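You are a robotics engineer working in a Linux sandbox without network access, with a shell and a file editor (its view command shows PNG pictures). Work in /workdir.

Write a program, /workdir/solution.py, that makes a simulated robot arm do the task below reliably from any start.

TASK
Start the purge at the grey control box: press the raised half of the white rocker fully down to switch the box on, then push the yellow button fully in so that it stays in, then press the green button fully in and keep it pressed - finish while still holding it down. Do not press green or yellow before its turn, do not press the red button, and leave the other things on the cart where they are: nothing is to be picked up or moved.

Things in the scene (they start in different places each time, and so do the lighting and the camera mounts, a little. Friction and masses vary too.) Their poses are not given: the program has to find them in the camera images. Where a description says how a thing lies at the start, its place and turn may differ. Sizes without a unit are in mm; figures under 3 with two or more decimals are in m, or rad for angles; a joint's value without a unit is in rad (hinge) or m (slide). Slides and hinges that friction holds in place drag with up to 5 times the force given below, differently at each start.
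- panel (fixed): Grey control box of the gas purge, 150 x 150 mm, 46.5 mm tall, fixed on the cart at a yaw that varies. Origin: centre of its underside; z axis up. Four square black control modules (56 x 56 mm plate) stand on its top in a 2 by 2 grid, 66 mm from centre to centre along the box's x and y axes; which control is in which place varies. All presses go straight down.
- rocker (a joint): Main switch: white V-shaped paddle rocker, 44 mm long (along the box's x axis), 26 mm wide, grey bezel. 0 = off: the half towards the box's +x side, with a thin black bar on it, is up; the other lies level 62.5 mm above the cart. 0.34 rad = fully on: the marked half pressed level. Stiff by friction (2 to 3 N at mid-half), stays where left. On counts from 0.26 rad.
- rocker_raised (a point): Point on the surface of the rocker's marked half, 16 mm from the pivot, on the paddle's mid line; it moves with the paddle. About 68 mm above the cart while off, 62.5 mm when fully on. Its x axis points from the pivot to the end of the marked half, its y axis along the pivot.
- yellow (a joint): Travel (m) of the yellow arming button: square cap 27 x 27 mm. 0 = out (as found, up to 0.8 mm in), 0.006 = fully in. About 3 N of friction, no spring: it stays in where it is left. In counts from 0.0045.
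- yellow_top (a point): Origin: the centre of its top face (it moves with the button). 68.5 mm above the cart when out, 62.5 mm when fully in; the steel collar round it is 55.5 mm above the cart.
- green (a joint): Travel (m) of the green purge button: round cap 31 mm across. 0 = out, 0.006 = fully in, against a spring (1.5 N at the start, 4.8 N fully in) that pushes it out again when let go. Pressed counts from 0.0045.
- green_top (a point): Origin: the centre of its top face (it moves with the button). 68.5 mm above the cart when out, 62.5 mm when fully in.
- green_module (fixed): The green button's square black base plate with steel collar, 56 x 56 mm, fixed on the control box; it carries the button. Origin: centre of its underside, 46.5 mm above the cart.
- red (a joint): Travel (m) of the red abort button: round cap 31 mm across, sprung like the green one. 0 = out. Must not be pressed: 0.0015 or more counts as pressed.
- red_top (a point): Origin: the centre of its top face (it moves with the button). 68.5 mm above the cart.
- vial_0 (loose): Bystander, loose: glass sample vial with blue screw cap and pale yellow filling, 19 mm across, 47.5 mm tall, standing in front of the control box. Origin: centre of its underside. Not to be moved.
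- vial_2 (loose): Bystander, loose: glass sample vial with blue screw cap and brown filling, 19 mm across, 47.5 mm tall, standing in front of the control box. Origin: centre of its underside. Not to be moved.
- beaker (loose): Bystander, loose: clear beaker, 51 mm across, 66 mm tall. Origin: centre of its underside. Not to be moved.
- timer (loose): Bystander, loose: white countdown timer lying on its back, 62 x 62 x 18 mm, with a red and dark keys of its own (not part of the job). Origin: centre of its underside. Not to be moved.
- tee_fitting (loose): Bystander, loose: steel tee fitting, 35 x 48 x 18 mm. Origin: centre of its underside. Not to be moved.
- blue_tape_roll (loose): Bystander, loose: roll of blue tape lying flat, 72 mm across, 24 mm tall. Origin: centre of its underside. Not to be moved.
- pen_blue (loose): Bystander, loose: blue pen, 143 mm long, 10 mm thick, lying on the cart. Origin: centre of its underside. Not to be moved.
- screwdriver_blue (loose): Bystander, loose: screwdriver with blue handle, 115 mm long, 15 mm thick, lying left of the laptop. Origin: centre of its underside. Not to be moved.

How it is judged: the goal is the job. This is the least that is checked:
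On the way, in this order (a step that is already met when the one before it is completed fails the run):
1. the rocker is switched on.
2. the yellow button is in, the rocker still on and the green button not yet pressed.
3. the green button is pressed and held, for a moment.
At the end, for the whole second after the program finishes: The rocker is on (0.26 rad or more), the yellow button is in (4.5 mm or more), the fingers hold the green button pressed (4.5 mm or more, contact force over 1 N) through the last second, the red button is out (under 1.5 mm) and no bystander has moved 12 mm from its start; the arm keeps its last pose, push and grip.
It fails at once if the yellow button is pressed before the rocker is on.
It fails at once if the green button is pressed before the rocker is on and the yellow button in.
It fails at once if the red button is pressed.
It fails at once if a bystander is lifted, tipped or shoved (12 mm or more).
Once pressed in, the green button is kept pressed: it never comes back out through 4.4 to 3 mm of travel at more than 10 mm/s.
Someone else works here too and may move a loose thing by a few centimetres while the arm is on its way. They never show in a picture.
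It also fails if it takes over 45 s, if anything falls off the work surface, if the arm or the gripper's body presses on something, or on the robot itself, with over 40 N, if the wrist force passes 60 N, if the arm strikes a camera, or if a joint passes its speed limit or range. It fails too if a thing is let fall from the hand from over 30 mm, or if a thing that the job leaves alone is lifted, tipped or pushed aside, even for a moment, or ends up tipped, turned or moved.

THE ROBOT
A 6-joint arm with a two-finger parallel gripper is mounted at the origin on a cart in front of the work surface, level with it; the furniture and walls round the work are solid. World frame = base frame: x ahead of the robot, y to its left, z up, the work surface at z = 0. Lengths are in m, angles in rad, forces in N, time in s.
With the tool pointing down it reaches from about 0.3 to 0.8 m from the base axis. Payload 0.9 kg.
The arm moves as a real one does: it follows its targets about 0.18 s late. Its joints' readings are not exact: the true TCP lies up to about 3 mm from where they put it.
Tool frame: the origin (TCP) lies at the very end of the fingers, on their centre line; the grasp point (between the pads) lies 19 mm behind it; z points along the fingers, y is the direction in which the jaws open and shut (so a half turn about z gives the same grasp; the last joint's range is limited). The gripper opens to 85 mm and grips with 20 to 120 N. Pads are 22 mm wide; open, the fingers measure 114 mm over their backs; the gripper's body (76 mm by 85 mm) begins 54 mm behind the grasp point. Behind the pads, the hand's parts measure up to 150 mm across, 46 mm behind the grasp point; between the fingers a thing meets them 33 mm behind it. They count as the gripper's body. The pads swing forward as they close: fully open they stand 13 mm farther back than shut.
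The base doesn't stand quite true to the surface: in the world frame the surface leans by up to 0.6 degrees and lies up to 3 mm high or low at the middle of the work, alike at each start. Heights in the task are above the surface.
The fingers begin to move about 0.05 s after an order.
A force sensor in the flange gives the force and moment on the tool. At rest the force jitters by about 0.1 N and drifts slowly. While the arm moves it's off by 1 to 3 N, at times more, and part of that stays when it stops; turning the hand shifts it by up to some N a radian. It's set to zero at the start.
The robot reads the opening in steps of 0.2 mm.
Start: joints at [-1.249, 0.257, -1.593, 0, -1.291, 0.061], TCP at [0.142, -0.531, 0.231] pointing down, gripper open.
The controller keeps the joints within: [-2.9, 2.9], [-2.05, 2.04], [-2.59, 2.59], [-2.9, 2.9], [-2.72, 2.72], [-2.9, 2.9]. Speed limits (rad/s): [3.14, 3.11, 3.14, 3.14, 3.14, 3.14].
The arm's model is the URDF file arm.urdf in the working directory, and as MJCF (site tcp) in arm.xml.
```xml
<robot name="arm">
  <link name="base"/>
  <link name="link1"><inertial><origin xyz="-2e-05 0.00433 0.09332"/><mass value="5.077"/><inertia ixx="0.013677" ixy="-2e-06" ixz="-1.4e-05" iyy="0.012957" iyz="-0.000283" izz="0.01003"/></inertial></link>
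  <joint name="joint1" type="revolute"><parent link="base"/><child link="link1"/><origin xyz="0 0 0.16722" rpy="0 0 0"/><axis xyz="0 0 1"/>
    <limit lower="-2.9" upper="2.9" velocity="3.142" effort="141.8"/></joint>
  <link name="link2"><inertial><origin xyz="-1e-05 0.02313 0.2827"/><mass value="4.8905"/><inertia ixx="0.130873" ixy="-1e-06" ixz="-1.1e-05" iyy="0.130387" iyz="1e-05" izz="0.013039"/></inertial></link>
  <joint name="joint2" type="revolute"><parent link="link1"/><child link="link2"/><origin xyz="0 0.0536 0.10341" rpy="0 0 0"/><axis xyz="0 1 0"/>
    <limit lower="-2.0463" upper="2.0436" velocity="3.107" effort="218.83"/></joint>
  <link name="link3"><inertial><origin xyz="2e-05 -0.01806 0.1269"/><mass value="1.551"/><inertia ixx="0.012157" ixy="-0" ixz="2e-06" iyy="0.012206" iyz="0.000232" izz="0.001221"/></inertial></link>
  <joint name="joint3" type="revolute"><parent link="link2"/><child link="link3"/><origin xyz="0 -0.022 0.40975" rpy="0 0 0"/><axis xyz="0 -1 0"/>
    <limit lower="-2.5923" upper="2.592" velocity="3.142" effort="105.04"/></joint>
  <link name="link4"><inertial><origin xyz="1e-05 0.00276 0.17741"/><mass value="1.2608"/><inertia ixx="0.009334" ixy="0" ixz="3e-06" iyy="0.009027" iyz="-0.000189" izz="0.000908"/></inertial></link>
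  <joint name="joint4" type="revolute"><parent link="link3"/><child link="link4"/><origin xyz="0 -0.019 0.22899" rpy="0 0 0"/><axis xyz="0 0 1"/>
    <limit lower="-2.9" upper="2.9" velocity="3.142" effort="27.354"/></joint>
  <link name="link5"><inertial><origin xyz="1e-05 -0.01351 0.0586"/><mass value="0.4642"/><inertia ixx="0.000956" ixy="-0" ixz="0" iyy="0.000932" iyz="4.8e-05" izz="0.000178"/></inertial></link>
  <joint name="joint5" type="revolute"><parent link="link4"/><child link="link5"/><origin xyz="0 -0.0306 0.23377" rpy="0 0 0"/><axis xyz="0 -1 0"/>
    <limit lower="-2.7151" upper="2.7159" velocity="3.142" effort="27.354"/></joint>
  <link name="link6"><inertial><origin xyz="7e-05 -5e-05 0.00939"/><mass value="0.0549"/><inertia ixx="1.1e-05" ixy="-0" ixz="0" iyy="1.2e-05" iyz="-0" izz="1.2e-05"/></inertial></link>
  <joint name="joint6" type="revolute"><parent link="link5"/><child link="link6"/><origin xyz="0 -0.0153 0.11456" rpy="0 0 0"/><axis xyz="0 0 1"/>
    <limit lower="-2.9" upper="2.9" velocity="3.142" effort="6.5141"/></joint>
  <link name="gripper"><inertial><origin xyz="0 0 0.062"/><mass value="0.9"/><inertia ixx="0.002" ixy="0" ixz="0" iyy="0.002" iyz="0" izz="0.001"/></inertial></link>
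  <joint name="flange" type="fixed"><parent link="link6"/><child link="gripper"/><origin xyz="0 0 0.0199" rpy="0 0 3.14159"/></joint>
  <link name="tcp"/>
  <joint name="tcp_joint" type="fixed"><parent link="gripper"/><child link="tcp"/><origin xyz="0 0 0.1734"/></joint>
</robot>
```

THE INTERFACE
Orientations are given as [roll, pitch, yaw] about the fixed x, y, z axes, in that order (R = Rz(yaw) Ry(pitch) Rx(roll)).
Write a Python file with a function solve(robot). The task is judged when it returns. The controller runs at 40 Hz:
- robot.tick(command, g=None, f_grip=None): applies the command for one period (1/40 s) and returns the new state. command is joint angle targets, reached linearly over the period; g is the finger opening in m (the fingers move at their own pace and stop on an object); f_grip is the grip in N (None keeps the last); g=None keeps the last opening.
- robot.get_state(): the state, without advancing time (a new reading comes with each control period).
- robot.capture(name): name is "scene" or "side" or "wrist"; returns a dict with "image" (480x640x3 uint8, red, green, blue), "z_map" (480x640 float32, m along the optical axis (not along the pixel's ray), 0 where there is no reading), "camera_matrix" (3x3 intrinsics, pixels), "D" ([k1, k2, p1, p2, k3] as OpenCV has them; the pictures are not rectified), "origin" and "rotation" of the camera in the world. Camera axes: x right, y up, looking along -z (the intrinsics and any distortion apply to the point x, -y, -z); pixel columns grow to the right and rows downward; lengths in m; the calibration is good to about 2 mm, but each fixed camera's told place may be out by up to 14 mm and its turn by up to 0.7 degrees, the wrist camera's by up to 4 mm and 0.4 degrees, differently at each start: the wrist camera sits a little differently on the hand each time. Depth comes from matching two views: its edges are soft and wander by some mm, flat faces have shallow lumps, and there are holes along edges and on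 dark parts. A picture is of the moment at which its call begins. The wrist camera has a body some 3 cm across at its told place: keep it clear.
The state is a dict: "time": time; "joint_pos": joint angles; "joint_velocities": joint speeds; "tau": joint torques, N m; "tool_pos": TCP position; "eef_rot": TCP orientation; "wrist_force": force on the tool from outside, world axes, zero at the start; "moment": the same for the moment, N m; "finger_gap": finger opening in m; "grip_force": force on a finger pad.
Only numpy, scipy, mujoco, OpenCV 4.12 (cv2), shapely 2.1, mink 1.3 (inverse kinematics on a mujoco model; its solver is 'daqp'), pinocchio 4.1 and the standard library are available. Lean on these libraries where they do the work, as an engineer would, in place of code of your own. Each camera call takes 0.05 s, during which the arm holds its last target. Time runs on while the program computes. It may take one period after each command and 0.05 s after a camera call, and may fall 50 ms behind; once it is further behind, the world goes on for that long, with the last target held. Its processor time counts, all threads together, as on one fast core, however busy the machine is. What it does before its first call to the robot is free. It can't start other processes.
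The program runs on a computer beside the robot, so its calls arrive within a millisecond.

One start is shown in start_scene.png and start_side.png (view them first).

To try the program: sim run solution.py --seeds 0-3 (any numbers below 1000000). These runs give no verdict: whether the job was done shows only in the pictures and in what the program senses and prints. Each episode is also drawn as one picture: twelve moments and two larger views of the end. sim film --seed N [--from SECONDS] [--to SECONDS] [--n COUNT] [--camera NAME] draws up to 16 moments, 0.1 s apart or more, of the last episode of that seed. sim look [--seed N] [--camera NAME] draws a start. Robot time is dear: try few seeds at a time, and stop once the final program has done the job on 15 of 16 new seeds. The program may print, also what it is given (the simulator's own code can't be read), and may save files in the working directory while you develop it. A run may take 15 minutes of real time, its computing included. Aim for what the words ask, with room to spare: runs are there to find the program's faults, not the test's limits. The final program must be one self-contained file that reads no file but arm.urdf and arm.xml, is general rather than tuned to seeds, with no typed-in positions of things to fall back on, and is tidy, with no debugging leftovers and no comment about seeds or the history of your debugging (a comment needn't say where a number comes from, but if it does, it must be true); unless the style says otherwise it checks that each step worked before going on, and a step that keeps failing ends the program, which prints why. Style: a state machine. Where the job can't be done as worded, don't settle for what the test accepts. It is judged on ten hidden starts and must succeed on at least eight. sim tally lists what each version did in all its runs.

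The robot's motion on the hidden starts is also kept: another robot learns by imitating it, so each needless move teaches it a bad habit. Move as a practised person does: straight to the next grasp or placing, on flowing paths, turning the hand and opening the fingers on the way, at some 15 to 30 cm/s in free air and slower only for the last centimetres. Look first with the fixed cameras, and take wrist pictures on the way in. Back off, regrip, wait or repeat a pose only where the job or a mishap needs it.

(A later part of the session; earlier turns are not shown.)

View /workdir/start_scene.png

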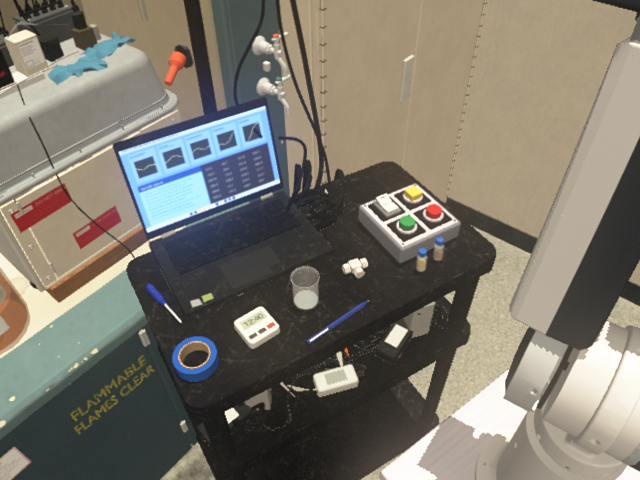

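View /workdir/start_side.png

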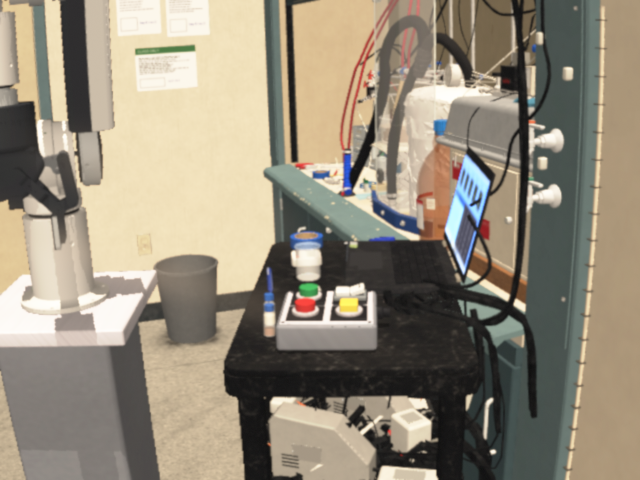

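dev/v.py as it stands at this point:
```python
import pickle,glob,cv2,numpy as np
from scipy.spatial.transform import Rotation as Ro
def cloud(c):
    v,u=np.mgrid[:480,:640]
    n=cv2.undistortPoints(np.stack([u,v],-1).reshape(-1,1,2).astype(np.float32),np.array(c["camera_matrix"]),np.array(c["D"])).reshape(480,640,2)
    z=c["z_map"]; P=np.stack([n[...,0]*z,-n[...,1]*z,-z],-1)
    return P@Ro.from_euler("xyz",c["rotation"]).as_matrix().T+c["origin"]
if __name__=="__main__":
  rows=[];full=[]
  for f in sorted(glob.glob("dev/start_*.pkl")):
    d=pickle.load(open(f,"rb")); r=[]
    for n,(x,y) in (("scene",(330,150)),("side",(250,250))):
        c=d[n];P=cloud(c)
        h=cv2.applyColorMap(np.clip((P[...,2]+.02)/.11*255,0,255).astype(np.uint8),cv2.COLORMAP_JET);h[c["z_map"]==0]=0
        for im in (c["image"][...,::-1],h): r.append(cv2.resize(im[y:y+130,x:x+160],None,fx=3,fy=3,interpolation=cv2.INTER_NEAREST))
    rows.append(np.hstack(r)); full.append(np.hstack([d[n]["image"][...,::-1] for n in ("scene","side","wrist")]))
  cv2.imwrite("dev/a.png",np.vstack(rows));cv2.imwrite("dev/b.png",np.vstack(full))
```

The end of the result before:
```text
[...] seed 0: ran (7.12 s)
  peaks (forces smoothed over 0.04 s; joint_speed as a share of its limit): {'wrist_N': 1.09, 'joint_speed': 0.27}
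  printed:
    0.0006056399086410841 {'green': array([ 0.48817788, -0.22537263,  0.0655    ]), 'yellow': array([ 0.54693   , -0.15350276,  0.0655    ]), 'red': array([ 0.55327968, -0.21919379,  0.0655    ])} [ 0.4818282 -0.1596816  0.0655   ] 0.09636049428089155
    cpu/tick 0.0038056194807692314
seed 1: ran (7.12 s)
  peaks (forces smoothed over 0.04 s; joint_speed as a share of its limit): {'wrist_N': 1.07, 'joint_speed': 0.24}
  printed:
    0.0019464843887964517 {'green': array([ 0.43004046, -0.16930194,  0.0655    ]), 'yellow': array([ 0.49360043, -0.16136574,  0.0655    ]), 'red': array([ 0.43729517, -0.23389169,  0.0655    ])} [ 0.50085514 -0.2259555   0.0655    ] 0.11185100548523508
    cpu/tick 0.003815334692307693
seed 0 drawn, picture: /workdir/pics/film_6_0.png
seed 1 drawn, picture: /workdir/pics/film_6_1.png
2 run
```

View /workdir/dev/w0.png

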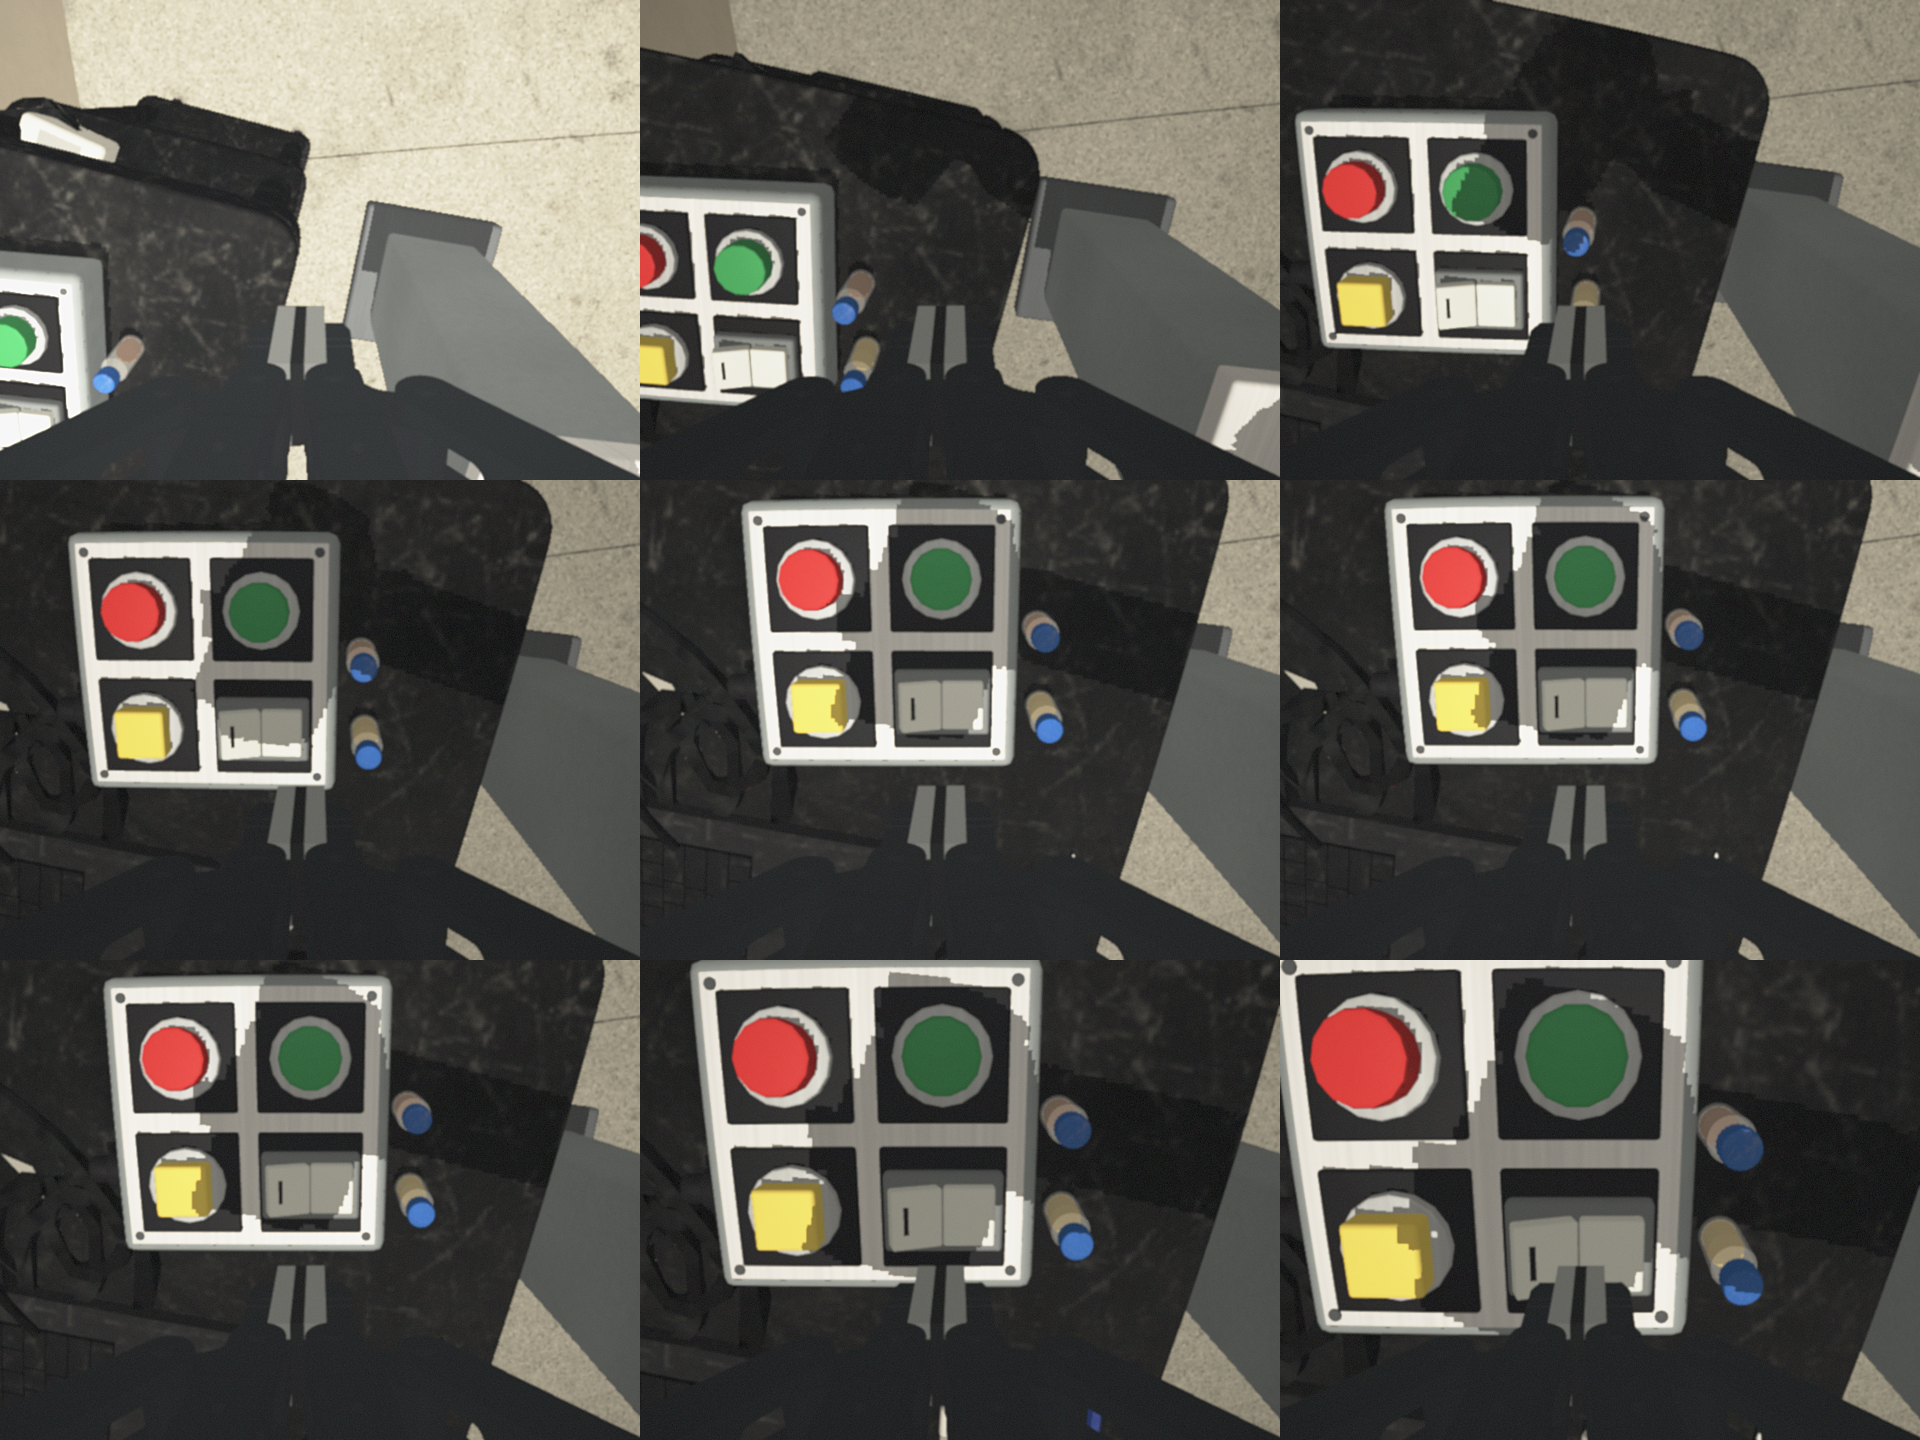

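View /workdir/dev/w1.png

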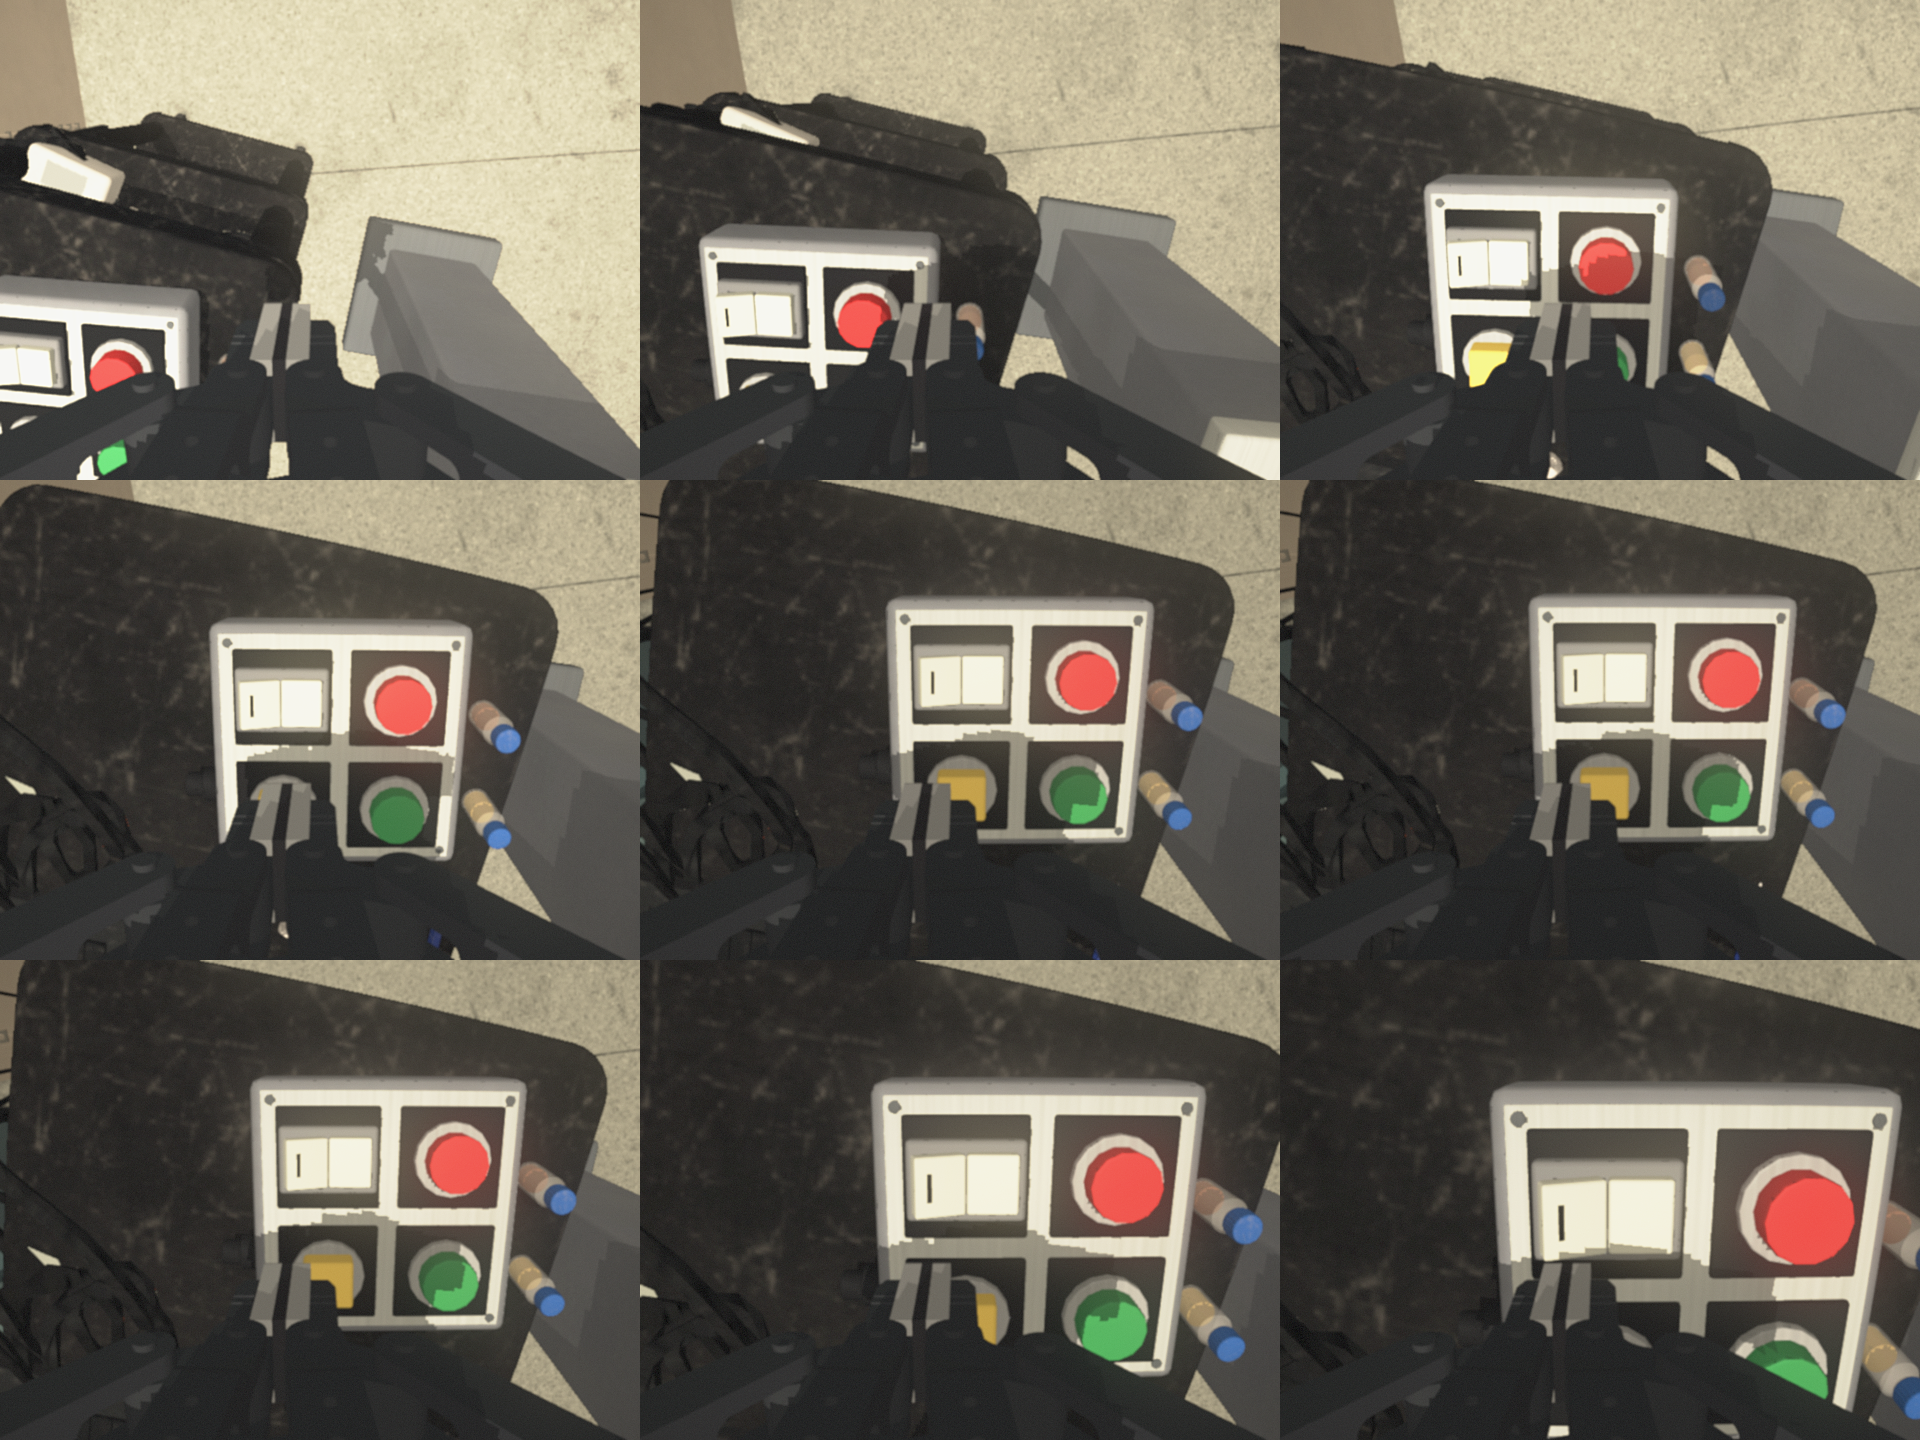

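```bash
cd /workdir; cat > dev/percep.py <<'E'
"""Start the purge: rocker on, yellow button in, green button pressed and held.

The fixed cameras find the control box, a wrist picture taken on the way in
pins it down, and the shut fingertips press the three controls. Each press is
checked by touch: the control must give way by its stroke and then stand firm.
"""
import itertools
from dataclasses import dataclass, replace

import cv2
import mink
import mujoco
import numpy as np
from scipy.optimize import least_squares
from scipy.spatial.transform import Rotation

# The control box (m, heights above the cart).
PITCH = 0.066
CAP_TOP = 0.0685
COLLAR_TOP = 0.0555
PRESSED_TOP = 0.0625
ROUND_RADIUS = 0.0155
SQUARE_HALF = 0.0135
ROCKER_LEVER = 0.015
CAP_COLOURS = {  # OpenCV HSV ranges
    "yellow": [((17, 100, 70), (36, 255, 255))],
    "green": [((48, 70, 35), (88, 255, 255))],
    "red": [((0, 115, 55), (7, 255, 255)), ((170, 115, 55), (180, 255, 255))],
}

# The hand.
PAD_HALF_WIDTH = 0.011
HAND_OUTLINE = np.array(  # pixels that the shut hand may cover in a wrist picture
    [(265, 285), (375, 285), (410, 355), (470, 355), (640, 420), (640, 480),
     (0, 480), (0, 420), (170, 355), (230, 355)], np.int32)


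def turn(yaw):
    """Rotation matrix about the vertical."""
    return Rotation.from_euler("z", yaw).as_matrix()


def wrap(angle, period):
    return (angle + period / 2) % period - period / 2


# ---------------------------------------------------------------- perception

class Picture:
    """One camera frame with its geometry."""

    def __init__(self, frame):
        self.rgb, self.depth = frame["image"], frame["z_map"]
        self.hsv = cv2.cvtColor(self.rgb, cv2.COLOR_RGB2HSV)
        self.grey = cv2.cvtColor(self.rgb, cv2.COLOR_RGB2GRAY).astype(np.float32)
        self.matrix = np.asarray(frame["camera_matrix"], float)
        self.distortion = np.asarray(frame["D"], float)
        self.origin = np.asarray(frame["origin"], float)
        self.axes = Rotation.from_euler("xyz", frame["rotation"]).as_matrix() * [1, -1, -1]

    def rays(self, pixels):
        """World directions through the pixels, scaled to unit depth."""
        pixels = np.asarray(pixels, float).reshape(-1, 1, 2)
        flat = cv2.undistortPoints(pixels, self.matrix, self.distortion).reshape(-1, 2)
        return np.c_[flat, np.ones(len(flat))] @ self.axes.T

    def at_height(self, rays, z):
        return self.origin + rays * (z - self.origin[2]) / rays[..., 2:]

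    def brightness(self, points):
        """Grey levels at a 2-D grid of world points."""
        local = (points.reshape(-1, 3) - self.origin) @ self.axes
        pixels = cv2.projectPoints(local, np.zeros(3), np.zeros(3), self.matrix, self.distortion)[0]
        pixels = pixels.reshape(*points.shape[:2], 2).astype(np.float32)
        return cv2.remap(self.grey, pixels, None, cv2.INTER_LINEAR)

    def blobs(self, colour, min_area):
        """Outlines of the patches that have a cap's colour."""
        mask = np.bitwise_or.reduce([cv2.inRange(self.hsv, *span) for span in CAP_COLOURS[colour]])
        outlines = cv2.findContours(mask, cv2.RETR_EXTERNAL, cv2.CHAIN_APPROX_NONE)[0]
        return [o for o in outlines if cv2.contourArea(o) >= min_area]

    def blob_ray(self, outline):
        m = cv2.moments(outline)
        return self.rays([m["m10"] / m["m00"], m["m01"] / m["m00"]])[0]

    def blob_point(self, outline):
        """World position of a patch from its depth, or None if it has none."""
        x, y, w, h = cv2.boundingRect(outline)
        inside = cv2.drawContours(np.zeros((h, w), np.uint8), [outline], 0, 1, -1, offset=(-x, -y))
        depth = self.depth[y:y + h, x:x + w][inside > 0]
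        depth = depth[depth > 0]
        return self.origin + self.blob_ray(outline) * np.median(depth) if len(depth) else None


@dataclass
class Box:
    """Pose of the control box and the places of its controls."""
    origin: np.ndarray  # centre of the underside
    yaw: float          # of the rocker's long axis
    places: dict        # control name -> centre in the box's frame

    def point(self, name, height, along=0.0):
        return self.origin + turn(self.yaw) @ (self.places[name] + [along, 0, height])

    def quarter_turned(self, count):
        """The same box with its frame turned by some quarter turns."""
        angle = count * np.pi / 2
        return Box(self.origin, self.yaw + angle, {k: p @ turn(angle) for k, p in self.places.items()})

    def rocker_grid(self, along, across, height):
        grid = np.stack(np.broadcast_arrays(along[:, None], across[None, :], 0.0), -1)
        return self.point("rocker", height) + grid @ turn(self.yaw).T


def find_box(picture):
    """Rough box pose from a fixed camera: three caps on three corners of the grid."""
    height = CAP_TOP - 0.003
    candidates = []
    for colour in CAP_COLOURS:
        found = [(picture.blob_point(o), picture.at_height(picture.blob_ray(o), height))
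                 for o in picture.blobs(colour, 30)]
        candidates.append([f for f in found if f[0] is not None and abs(f[0][2] - height) < 0.035])

    corners = np.array([(1, 1, 0), (-1, 1, 0), (-1, -1, 0), (1, -1, 0)]) * PITCH / 2
    best, least = None, 0.008
    for triple in itertools.product(*candidates):
        measured, level = np.array(triple).transpose(1, 0, 2)
        if np.ptp(level, axis=0).max() > 2 * PITCH:
            continue
        for order in itertools.permutations(corners[1:]):
            model = np.array(order)
            a, b = ((p - p.mean(0)) @ [1, 1j, 0] for p in (model, level))
            yaw = np.angle(np.vdot(a, b))
            misfit = np.abs(a * np.exp(1j * yaw) - b).max()
            if misfit < least:
                origin = (measured.mean(0) - turn(yaw) @ model.mean(0)) * [1, 1, 0]
                seen = (level.mean(0) - turn(yaw) @ model.mean(0)) * [1, 1, 0]
                best, least = (origin, Box(seen, yaw, dict(zip(CAP_COLOURS, model), rocker=corners[0]))), misfit
    if best is None:
        return None

    # The white paddle reaches farther along its own axis than across it.
    origin, box = best
    ends, width = np.array([-0.019, -0.017, 0.017, 0.019]), np.linspace(-0.008, 0.008, 5)
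    box = max((box, box.quarter_turned(1)),
              key=lambda b: picture.brightness(b.rocker_grid(ends, width, PRESSED_TOP + 0.002)).mean())
    return replace(box, origin=origin)


def fit_box(picture, box):
    """Exact box pose from a wrist picture, by fitting the caps' outlines; None if it won't fit."""
    hidden = cv2.fillPoly(np.zeros(picture.grey.shape, np.uint8), [HAND_OUTLINE], 1)
    hidden[[0, -1]] = hidden[:, [0, -1]] = 1
    rays, shifts = {}, []
    for colour in CAP_COLOURS:
        expected = box.point(colour, CAP_TOP)
        near = [(cv2.contourArea(o), o, picture.at_height(picture.blob_ray(o), expected[2]) - expected)
                for o in picture.blobs(colour, 500)]
        near = [n for n in near if np.linalg.norm(n[2]) < 0.05]
        if not near:
            continue
        _, outline, shift = max(near, key=lambda n: n[0])
        pixels = outline[::3, 0]
        clear = hidden[pixels[:, 1], pixels[:, 0]] == 0
        if clear.mean() > 0.5:
            rays[colour] = picture.rays(pixels[clear])
            shifts.append(shift)
    if len(rays) < 2:
        return None

    heights = np.linspace(COLLAR_TOP, CAP_TOP, 5)[:, None, None]

    def misses(x):
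        """How far each outline ray passes from its cap, less the colour edge's bias x[4]."""
        axes, out = turn(x[3]), []
        for colour, r in rays.items():
            p = ((picture.at_height(r, x[2] + heights) - x[:3]) @ axes - box.places[colour])[..., :2]
            gap = (np.abs(p).max(-1) - SQUARE_HALF if colour == "yellow"
                   else np.linalg.norm(p, axis=-1) - ROUND_RADIUS)
            out.append(gap.min(0) - x[4])
        return np.concatenate(out)

    guess = np.r_[box.origin + np.mean(shifts, 0), box.yaw, 0]
    fit = least_squares(misses, guess, loss="soft_l1", f_scale=0.0005, x_scale=[1, 1, 1, 20, 1],
                        ftol=1e-4, max_nfev=20)
    print("   fit",list(rays),fit.nfev,np.round(fit.x,4),np.mean(np.abs(fit.fun) < 0.001).round(2),np.median(np.abs(fit.fun)).round(5))
    if np.mean(np.abs(fit.fun) < 0.001) < 0.75 or abs(fit.x[2]) > 0.015:
        return None
    return Box(fit.x[:3], fit.x[3], box.places)


def face_marked_half(picture, box):
    """The box with its x axis towards the rocker's black bar; None if the bar isn't seen."""
    along, across = np.arange(0.008, 0.0205, 0.0005), np.linspace(-0.003, 0.003, 5)
    options, contrasts = [box.quarter_turned(k) for k in range(4)], []
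    for option in options:
        line = picture.brightness(option.rocker_grid(along, across, CAP_TOP - 0.001)).mean(1)
        flanks = np.minimum(line[:-8], line[8:])
        contrasts.append(np.max((flanks - line[4:-4]) / (line.max() + 1)))
    print("   bar",np.round(contrasts,2))
    second, first = np.argsort(contrasts)[-2:]
    return options[first] if contrasts[first] > max(0.15, 2 * contrasts[second]) else None


def camera_side_error(picture, tcp, tool_axes):
    """How far the picture shifts things along the jaws' axis, from the slit between the shut pads."""
    back, side = np.linspace(-0.014, -0.006, 9), np.arange(-0.011, 0.0111, 0.00025)
    grid = np.stack(np.broadcast_arrays(PAD_HALF_WIDTH, side[None, :], back[:, None]), -1)
    line = picture.brightness(tcp + grid @ tool_axes.T).mean(0)
    line = np.convolve(line, np.ones(7) / 7, "same")
    contrast = np.minimum(line[:-28], line[28:]) / (line[14:-14] + 1)
    print("   slit",contrast.max().round(2),side[14:-14][contrast.argmax()].round(4))
    return side[14:-14][contrast.argmax()] if contrast.max() > 1.5 else 0.0
E
cat > dev/t.py <<'E'
import sys,glob,pickle,time;sys.path.insert(0,'dev')
from percep import *
np.set_printoptions(precision=4,suppress=True)
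for f in sorted(glob.glob("dev/start_*.pkl")):
    d=pickle.load(open(f,"rb"))
    for n in("scene","side"):
        t=time.process_time();b=find_box(Picture(d[n]));print(n,b.origin,round(wrap(b.yaw,np.pi),3),round(time.process_time()-t,3))
S=[find_box(Picture(pickle.load(open(f,"rb"))["scene"])) for f in sorted(glob.glob("dev/start_*.pkl"))]
for f in sorted(glob.glob("dev/w_*.pkl")):
    pics,log,caps,rock,yaw=pickle.load(open(f,"rb"))
    b=min(S,key=lambda b:np.linalg.norm(b.point("rocker",.06)-rock))
    for s,c in pics:
        print(s["tool_pos"]);t=time.process_time()
        p=Picture(c);R=Rotation.from_euler("xyz",s["eef_rot"]).as_matrix()
        print("   cam",(p.origin-s["tool_pos"])@R)
        camera_side_error(p,s["tool_pos"],R)
        r=fit_box(p,b)
        if r: r=face_marked_half(p,r); print("   ->",r and wrap(r.yaw,2*np.pi),round(time.process_time()-t,3),[ (p.blob_point(o)[2]-CAP_TOP).round(4) for k in CAP_COLOURS for o in p.blobs(k,1500)])
    print(log[:50:4,[0,11]].T)
E
OMP_NUM_THREADS=1 python3 dev/t.py
```

```text
scene [ 0.5759 -0.1583  0.    ] -0.274 0.043
side [ 0.5863 -0.1668  0.    ] -0.235 0.018
scene [ 0.4828 -0.1691  0.    ] 0.345 0.021
side [ 0.4909 -0.1717  0.    ] 0.346 0.016
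scene [ 0.4743 -0.208   0.    ] 0.122 0.014
side [ 0.475  -0.2231  0.    ] 0.117 0.011
scene [ 0.5207 -0.1924  0.    ] 0.099 0.017
side [ 0.5314 -0.1903  0.    ] 0.085 0.016
[ 0.3279 -0.3367  0.2101]
   cam [ 0.066   0.0063 -0.1434]
   slit 1.12 0.0015
[ 0.3881 -0.2696  0.2036]
   cam [ 0.066   0.0063 -0.1434]
   slit 1.59 0.0015
   fit ['yellow', 'green', 'red'] 12 [ 0.5325 -0.1883  0.0035  3.2375 -0.0008] 0.99 0.00025
   bar [0.   0.01 0.64 0.13]
   -> 0.09590399618139145 0.031 [np.float64(0.0006), np.float64(0.0023)]
[ 0.4386 -0.2157  0.1975]
   cam [ 0.066   0.0063 -0.1434]
   slit 1.83 -0.0037
   fit ['yellow', 'green', 'red'] 11 [ 0.5325 -0.1889  0.004   3.238  -0.0009] 0.99 0.00029
   bar [0.   0.16 0.71 0.01]
   -> 0.09643581992558481 0.028 [np.float64(0.0012), np.float64(0.0022), np.float64(0.0026)]
[ 0.4731 -0.1788  0.1935]
   cam [ 0.066   0.0063 -0.1434]
   slit 1.06 0.0003
   fit ['yellow', 'green', 'red'] 10 [ 0.533  -0.1887  0.0029  3.2372 -0.0009] 0.99 0.00022
   bar [ 0.01 -0.    0.67  0.  ]
   -> 0.0956276890540746 0.028 [np.float64(0.0015), np.float64(0.0026), np.float64(0.0026)]
[ 0.4939 -0.1599  0.1902]
   cam [ 0.066   0.0063 -0.1434]
   slit 1.48 0.001
   fit ['yellow', 'green', 'red'] 9 [ 0.533  -0.1887  0.0022  3.2359 -0.0009] 0.98 0.00016
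   bar [ 0.01 -0.    0.67  0.13]
   -> 0.09427753496247426 0.029 [np.float64(0.0015), np.float64(0.0025), np.float64(0.0029)]
[ 0.4958 -0.1585  0.1901]
   cam [ 0.066   0.0063 -0.1434]
   slit 1.53 0.001
   fit ['yellow', 'green', 'red'] 9 [ 0.533  -0.1887  0.0023  3.2368 -0.0009] 1.0 0.00017
   bar [0.01 0.   0.67 0.12]
   -> 0.09525444211798195 0.031 [np.float64(0.0015), np.float64(0.0027), np.float64(0.0029)]
[ 0.498  -0.1589  0.181 ]
   cam [ 0.066   0.0063 -0.1434]
   slit 1.49 0.001
   fit ['yellow', 'green', 'red'] 8 [ 0.5331 -0.1886  0.0017  3.2362 -0.0008] 1.0 0.00019
   bar [0.   0.   0.73 0.14]
   -> 0.09464398862176715 0.024 [np.float64(0.0014), np.float64(0.0025), np.float64(0.0028)]
[ 0.4959 -0.1584  0.1304]
   cam [ 0.066   0.0063 -0.1434]
   slit 1.69 0.0013
   fit ['yellow', 'green', 'red'] 8 [ 0.5329 -0.1886  0.0022  3.2364 -0.0007] 1.0 0.00024
   bar [ 0.01 -0.    0.79  0.03]
   -> 0.09483157565809819 0.034 [np.float64(0.0015), np.float64(0.0027), np.float64(0.0029)]
[ 0.4959 -0.1584  0.0853]
   cam [ 0.066   0.0063 -0.1434]
   slit 1.27 0.0008
   fit ['yellow', 'green', 'red'] 9 [ 0.5326 -0.1885  0.0026  3.2373 -0.0007] 1.0 0.00019
   bar [0.   0.   0.82 0.01]
   -> 0.09566064992123025 0.032 [np.float64(0.0013), np.float64(0.0026), np.float64(0.0028)]
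[[0.075  0.175  0.275  0.375  0.475  0.575  0.675  0.775  0.875  0.975
  1.075  1.175  1.275 ]
 [0.0854 0.0766 0.0627 0.0479 0.0322 0.0162 0.0012 0.     0.     0.
  0.     0.     0.    ]]
[ 0.3377 -0.3714  0.2117]
   cam [ 0.066   0.0063 -0.1434]
   slit 1.94 -0.0025
[ 0.4012 -0.3155  0.2035]
   cam [ 0.066   0.0063 -0.1434]
   slit 2.19 0.005
[ 0.4547 -0.2711  0.1977]
   cam [ 0.066   0.0063 -0.1434]
   slit 1.78 -0.003
[ 0.4926 -0.2418  0.1934]
   cam [ 0.066   0.0063 -0.1434]
   slit 2.04 0.0058
[ 0.5132 -0.2259  0.1902]
   cam [ 0.066   0.0063 -0.1434]
   slit 2.41 -0.0035
   fit ['green', 'red'] 8 [ 0.471  -0.2109  0.0021  0.1106 -0.0009] 1.0 0.00017
   bar [ 0.58 -0.01  0.    0.02]
   -> 0.11058454738334866 0.025 [np.float64(0.0013), np.float64(0.0023)]
[ 0.5147 -0.2245  0.1901]
   cam [ 0.066   0.0063 -0.1434]
   slit 2.98 -0.003
   fit ['green', 'red'] 9 [ 0.4711 -0.2109  0.0023  0.1103 -0.0009] 1.0 0.00018
   bar [ 0.59 -0.01  0.    0.02]
   -> 0.11033455397673997 0.027 [np.float64(0.0022), np.float64(0.0017), np.float64(0.0024)]
[ 0.5164 -0.225   0.181 ]
   cam [ 0.066   0.0063 -0.1434]
   slit 3.05 -0.0025
   fit ['green', 'red'] 8 [ 0.4711 -0.2109  0.0023  0.1109 -0.0009] 1.0 0.00019
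   bar [ 0.61 -0.    0.    0.02]
   -> 0.11086090947378757 0.024 [np.float64(0.0017), np.float64(0.0014), np.float64(0.0024)]
[ 0.5149 -0.2244  0.1305]
   cam [ 0.066   0.0063 -0.1434]
   slit 1.87 -0.0025
[ 0.5149 -0.2244  0.0853]
   cam [ 0.066   0.0063 -0.1434]
   slit 1.48 -0.0027
[[0.075  0.175  0.275  0.375  0.475  0.575  0.675  0.775  0.875  0.975
  1.075  1.175  1.275 ]
 [0.0854 0.0766 0.0627 0.0479 0.0322 0.0162 0.0012 0.     0.     0.
  0.     0.     0.    ]]
```

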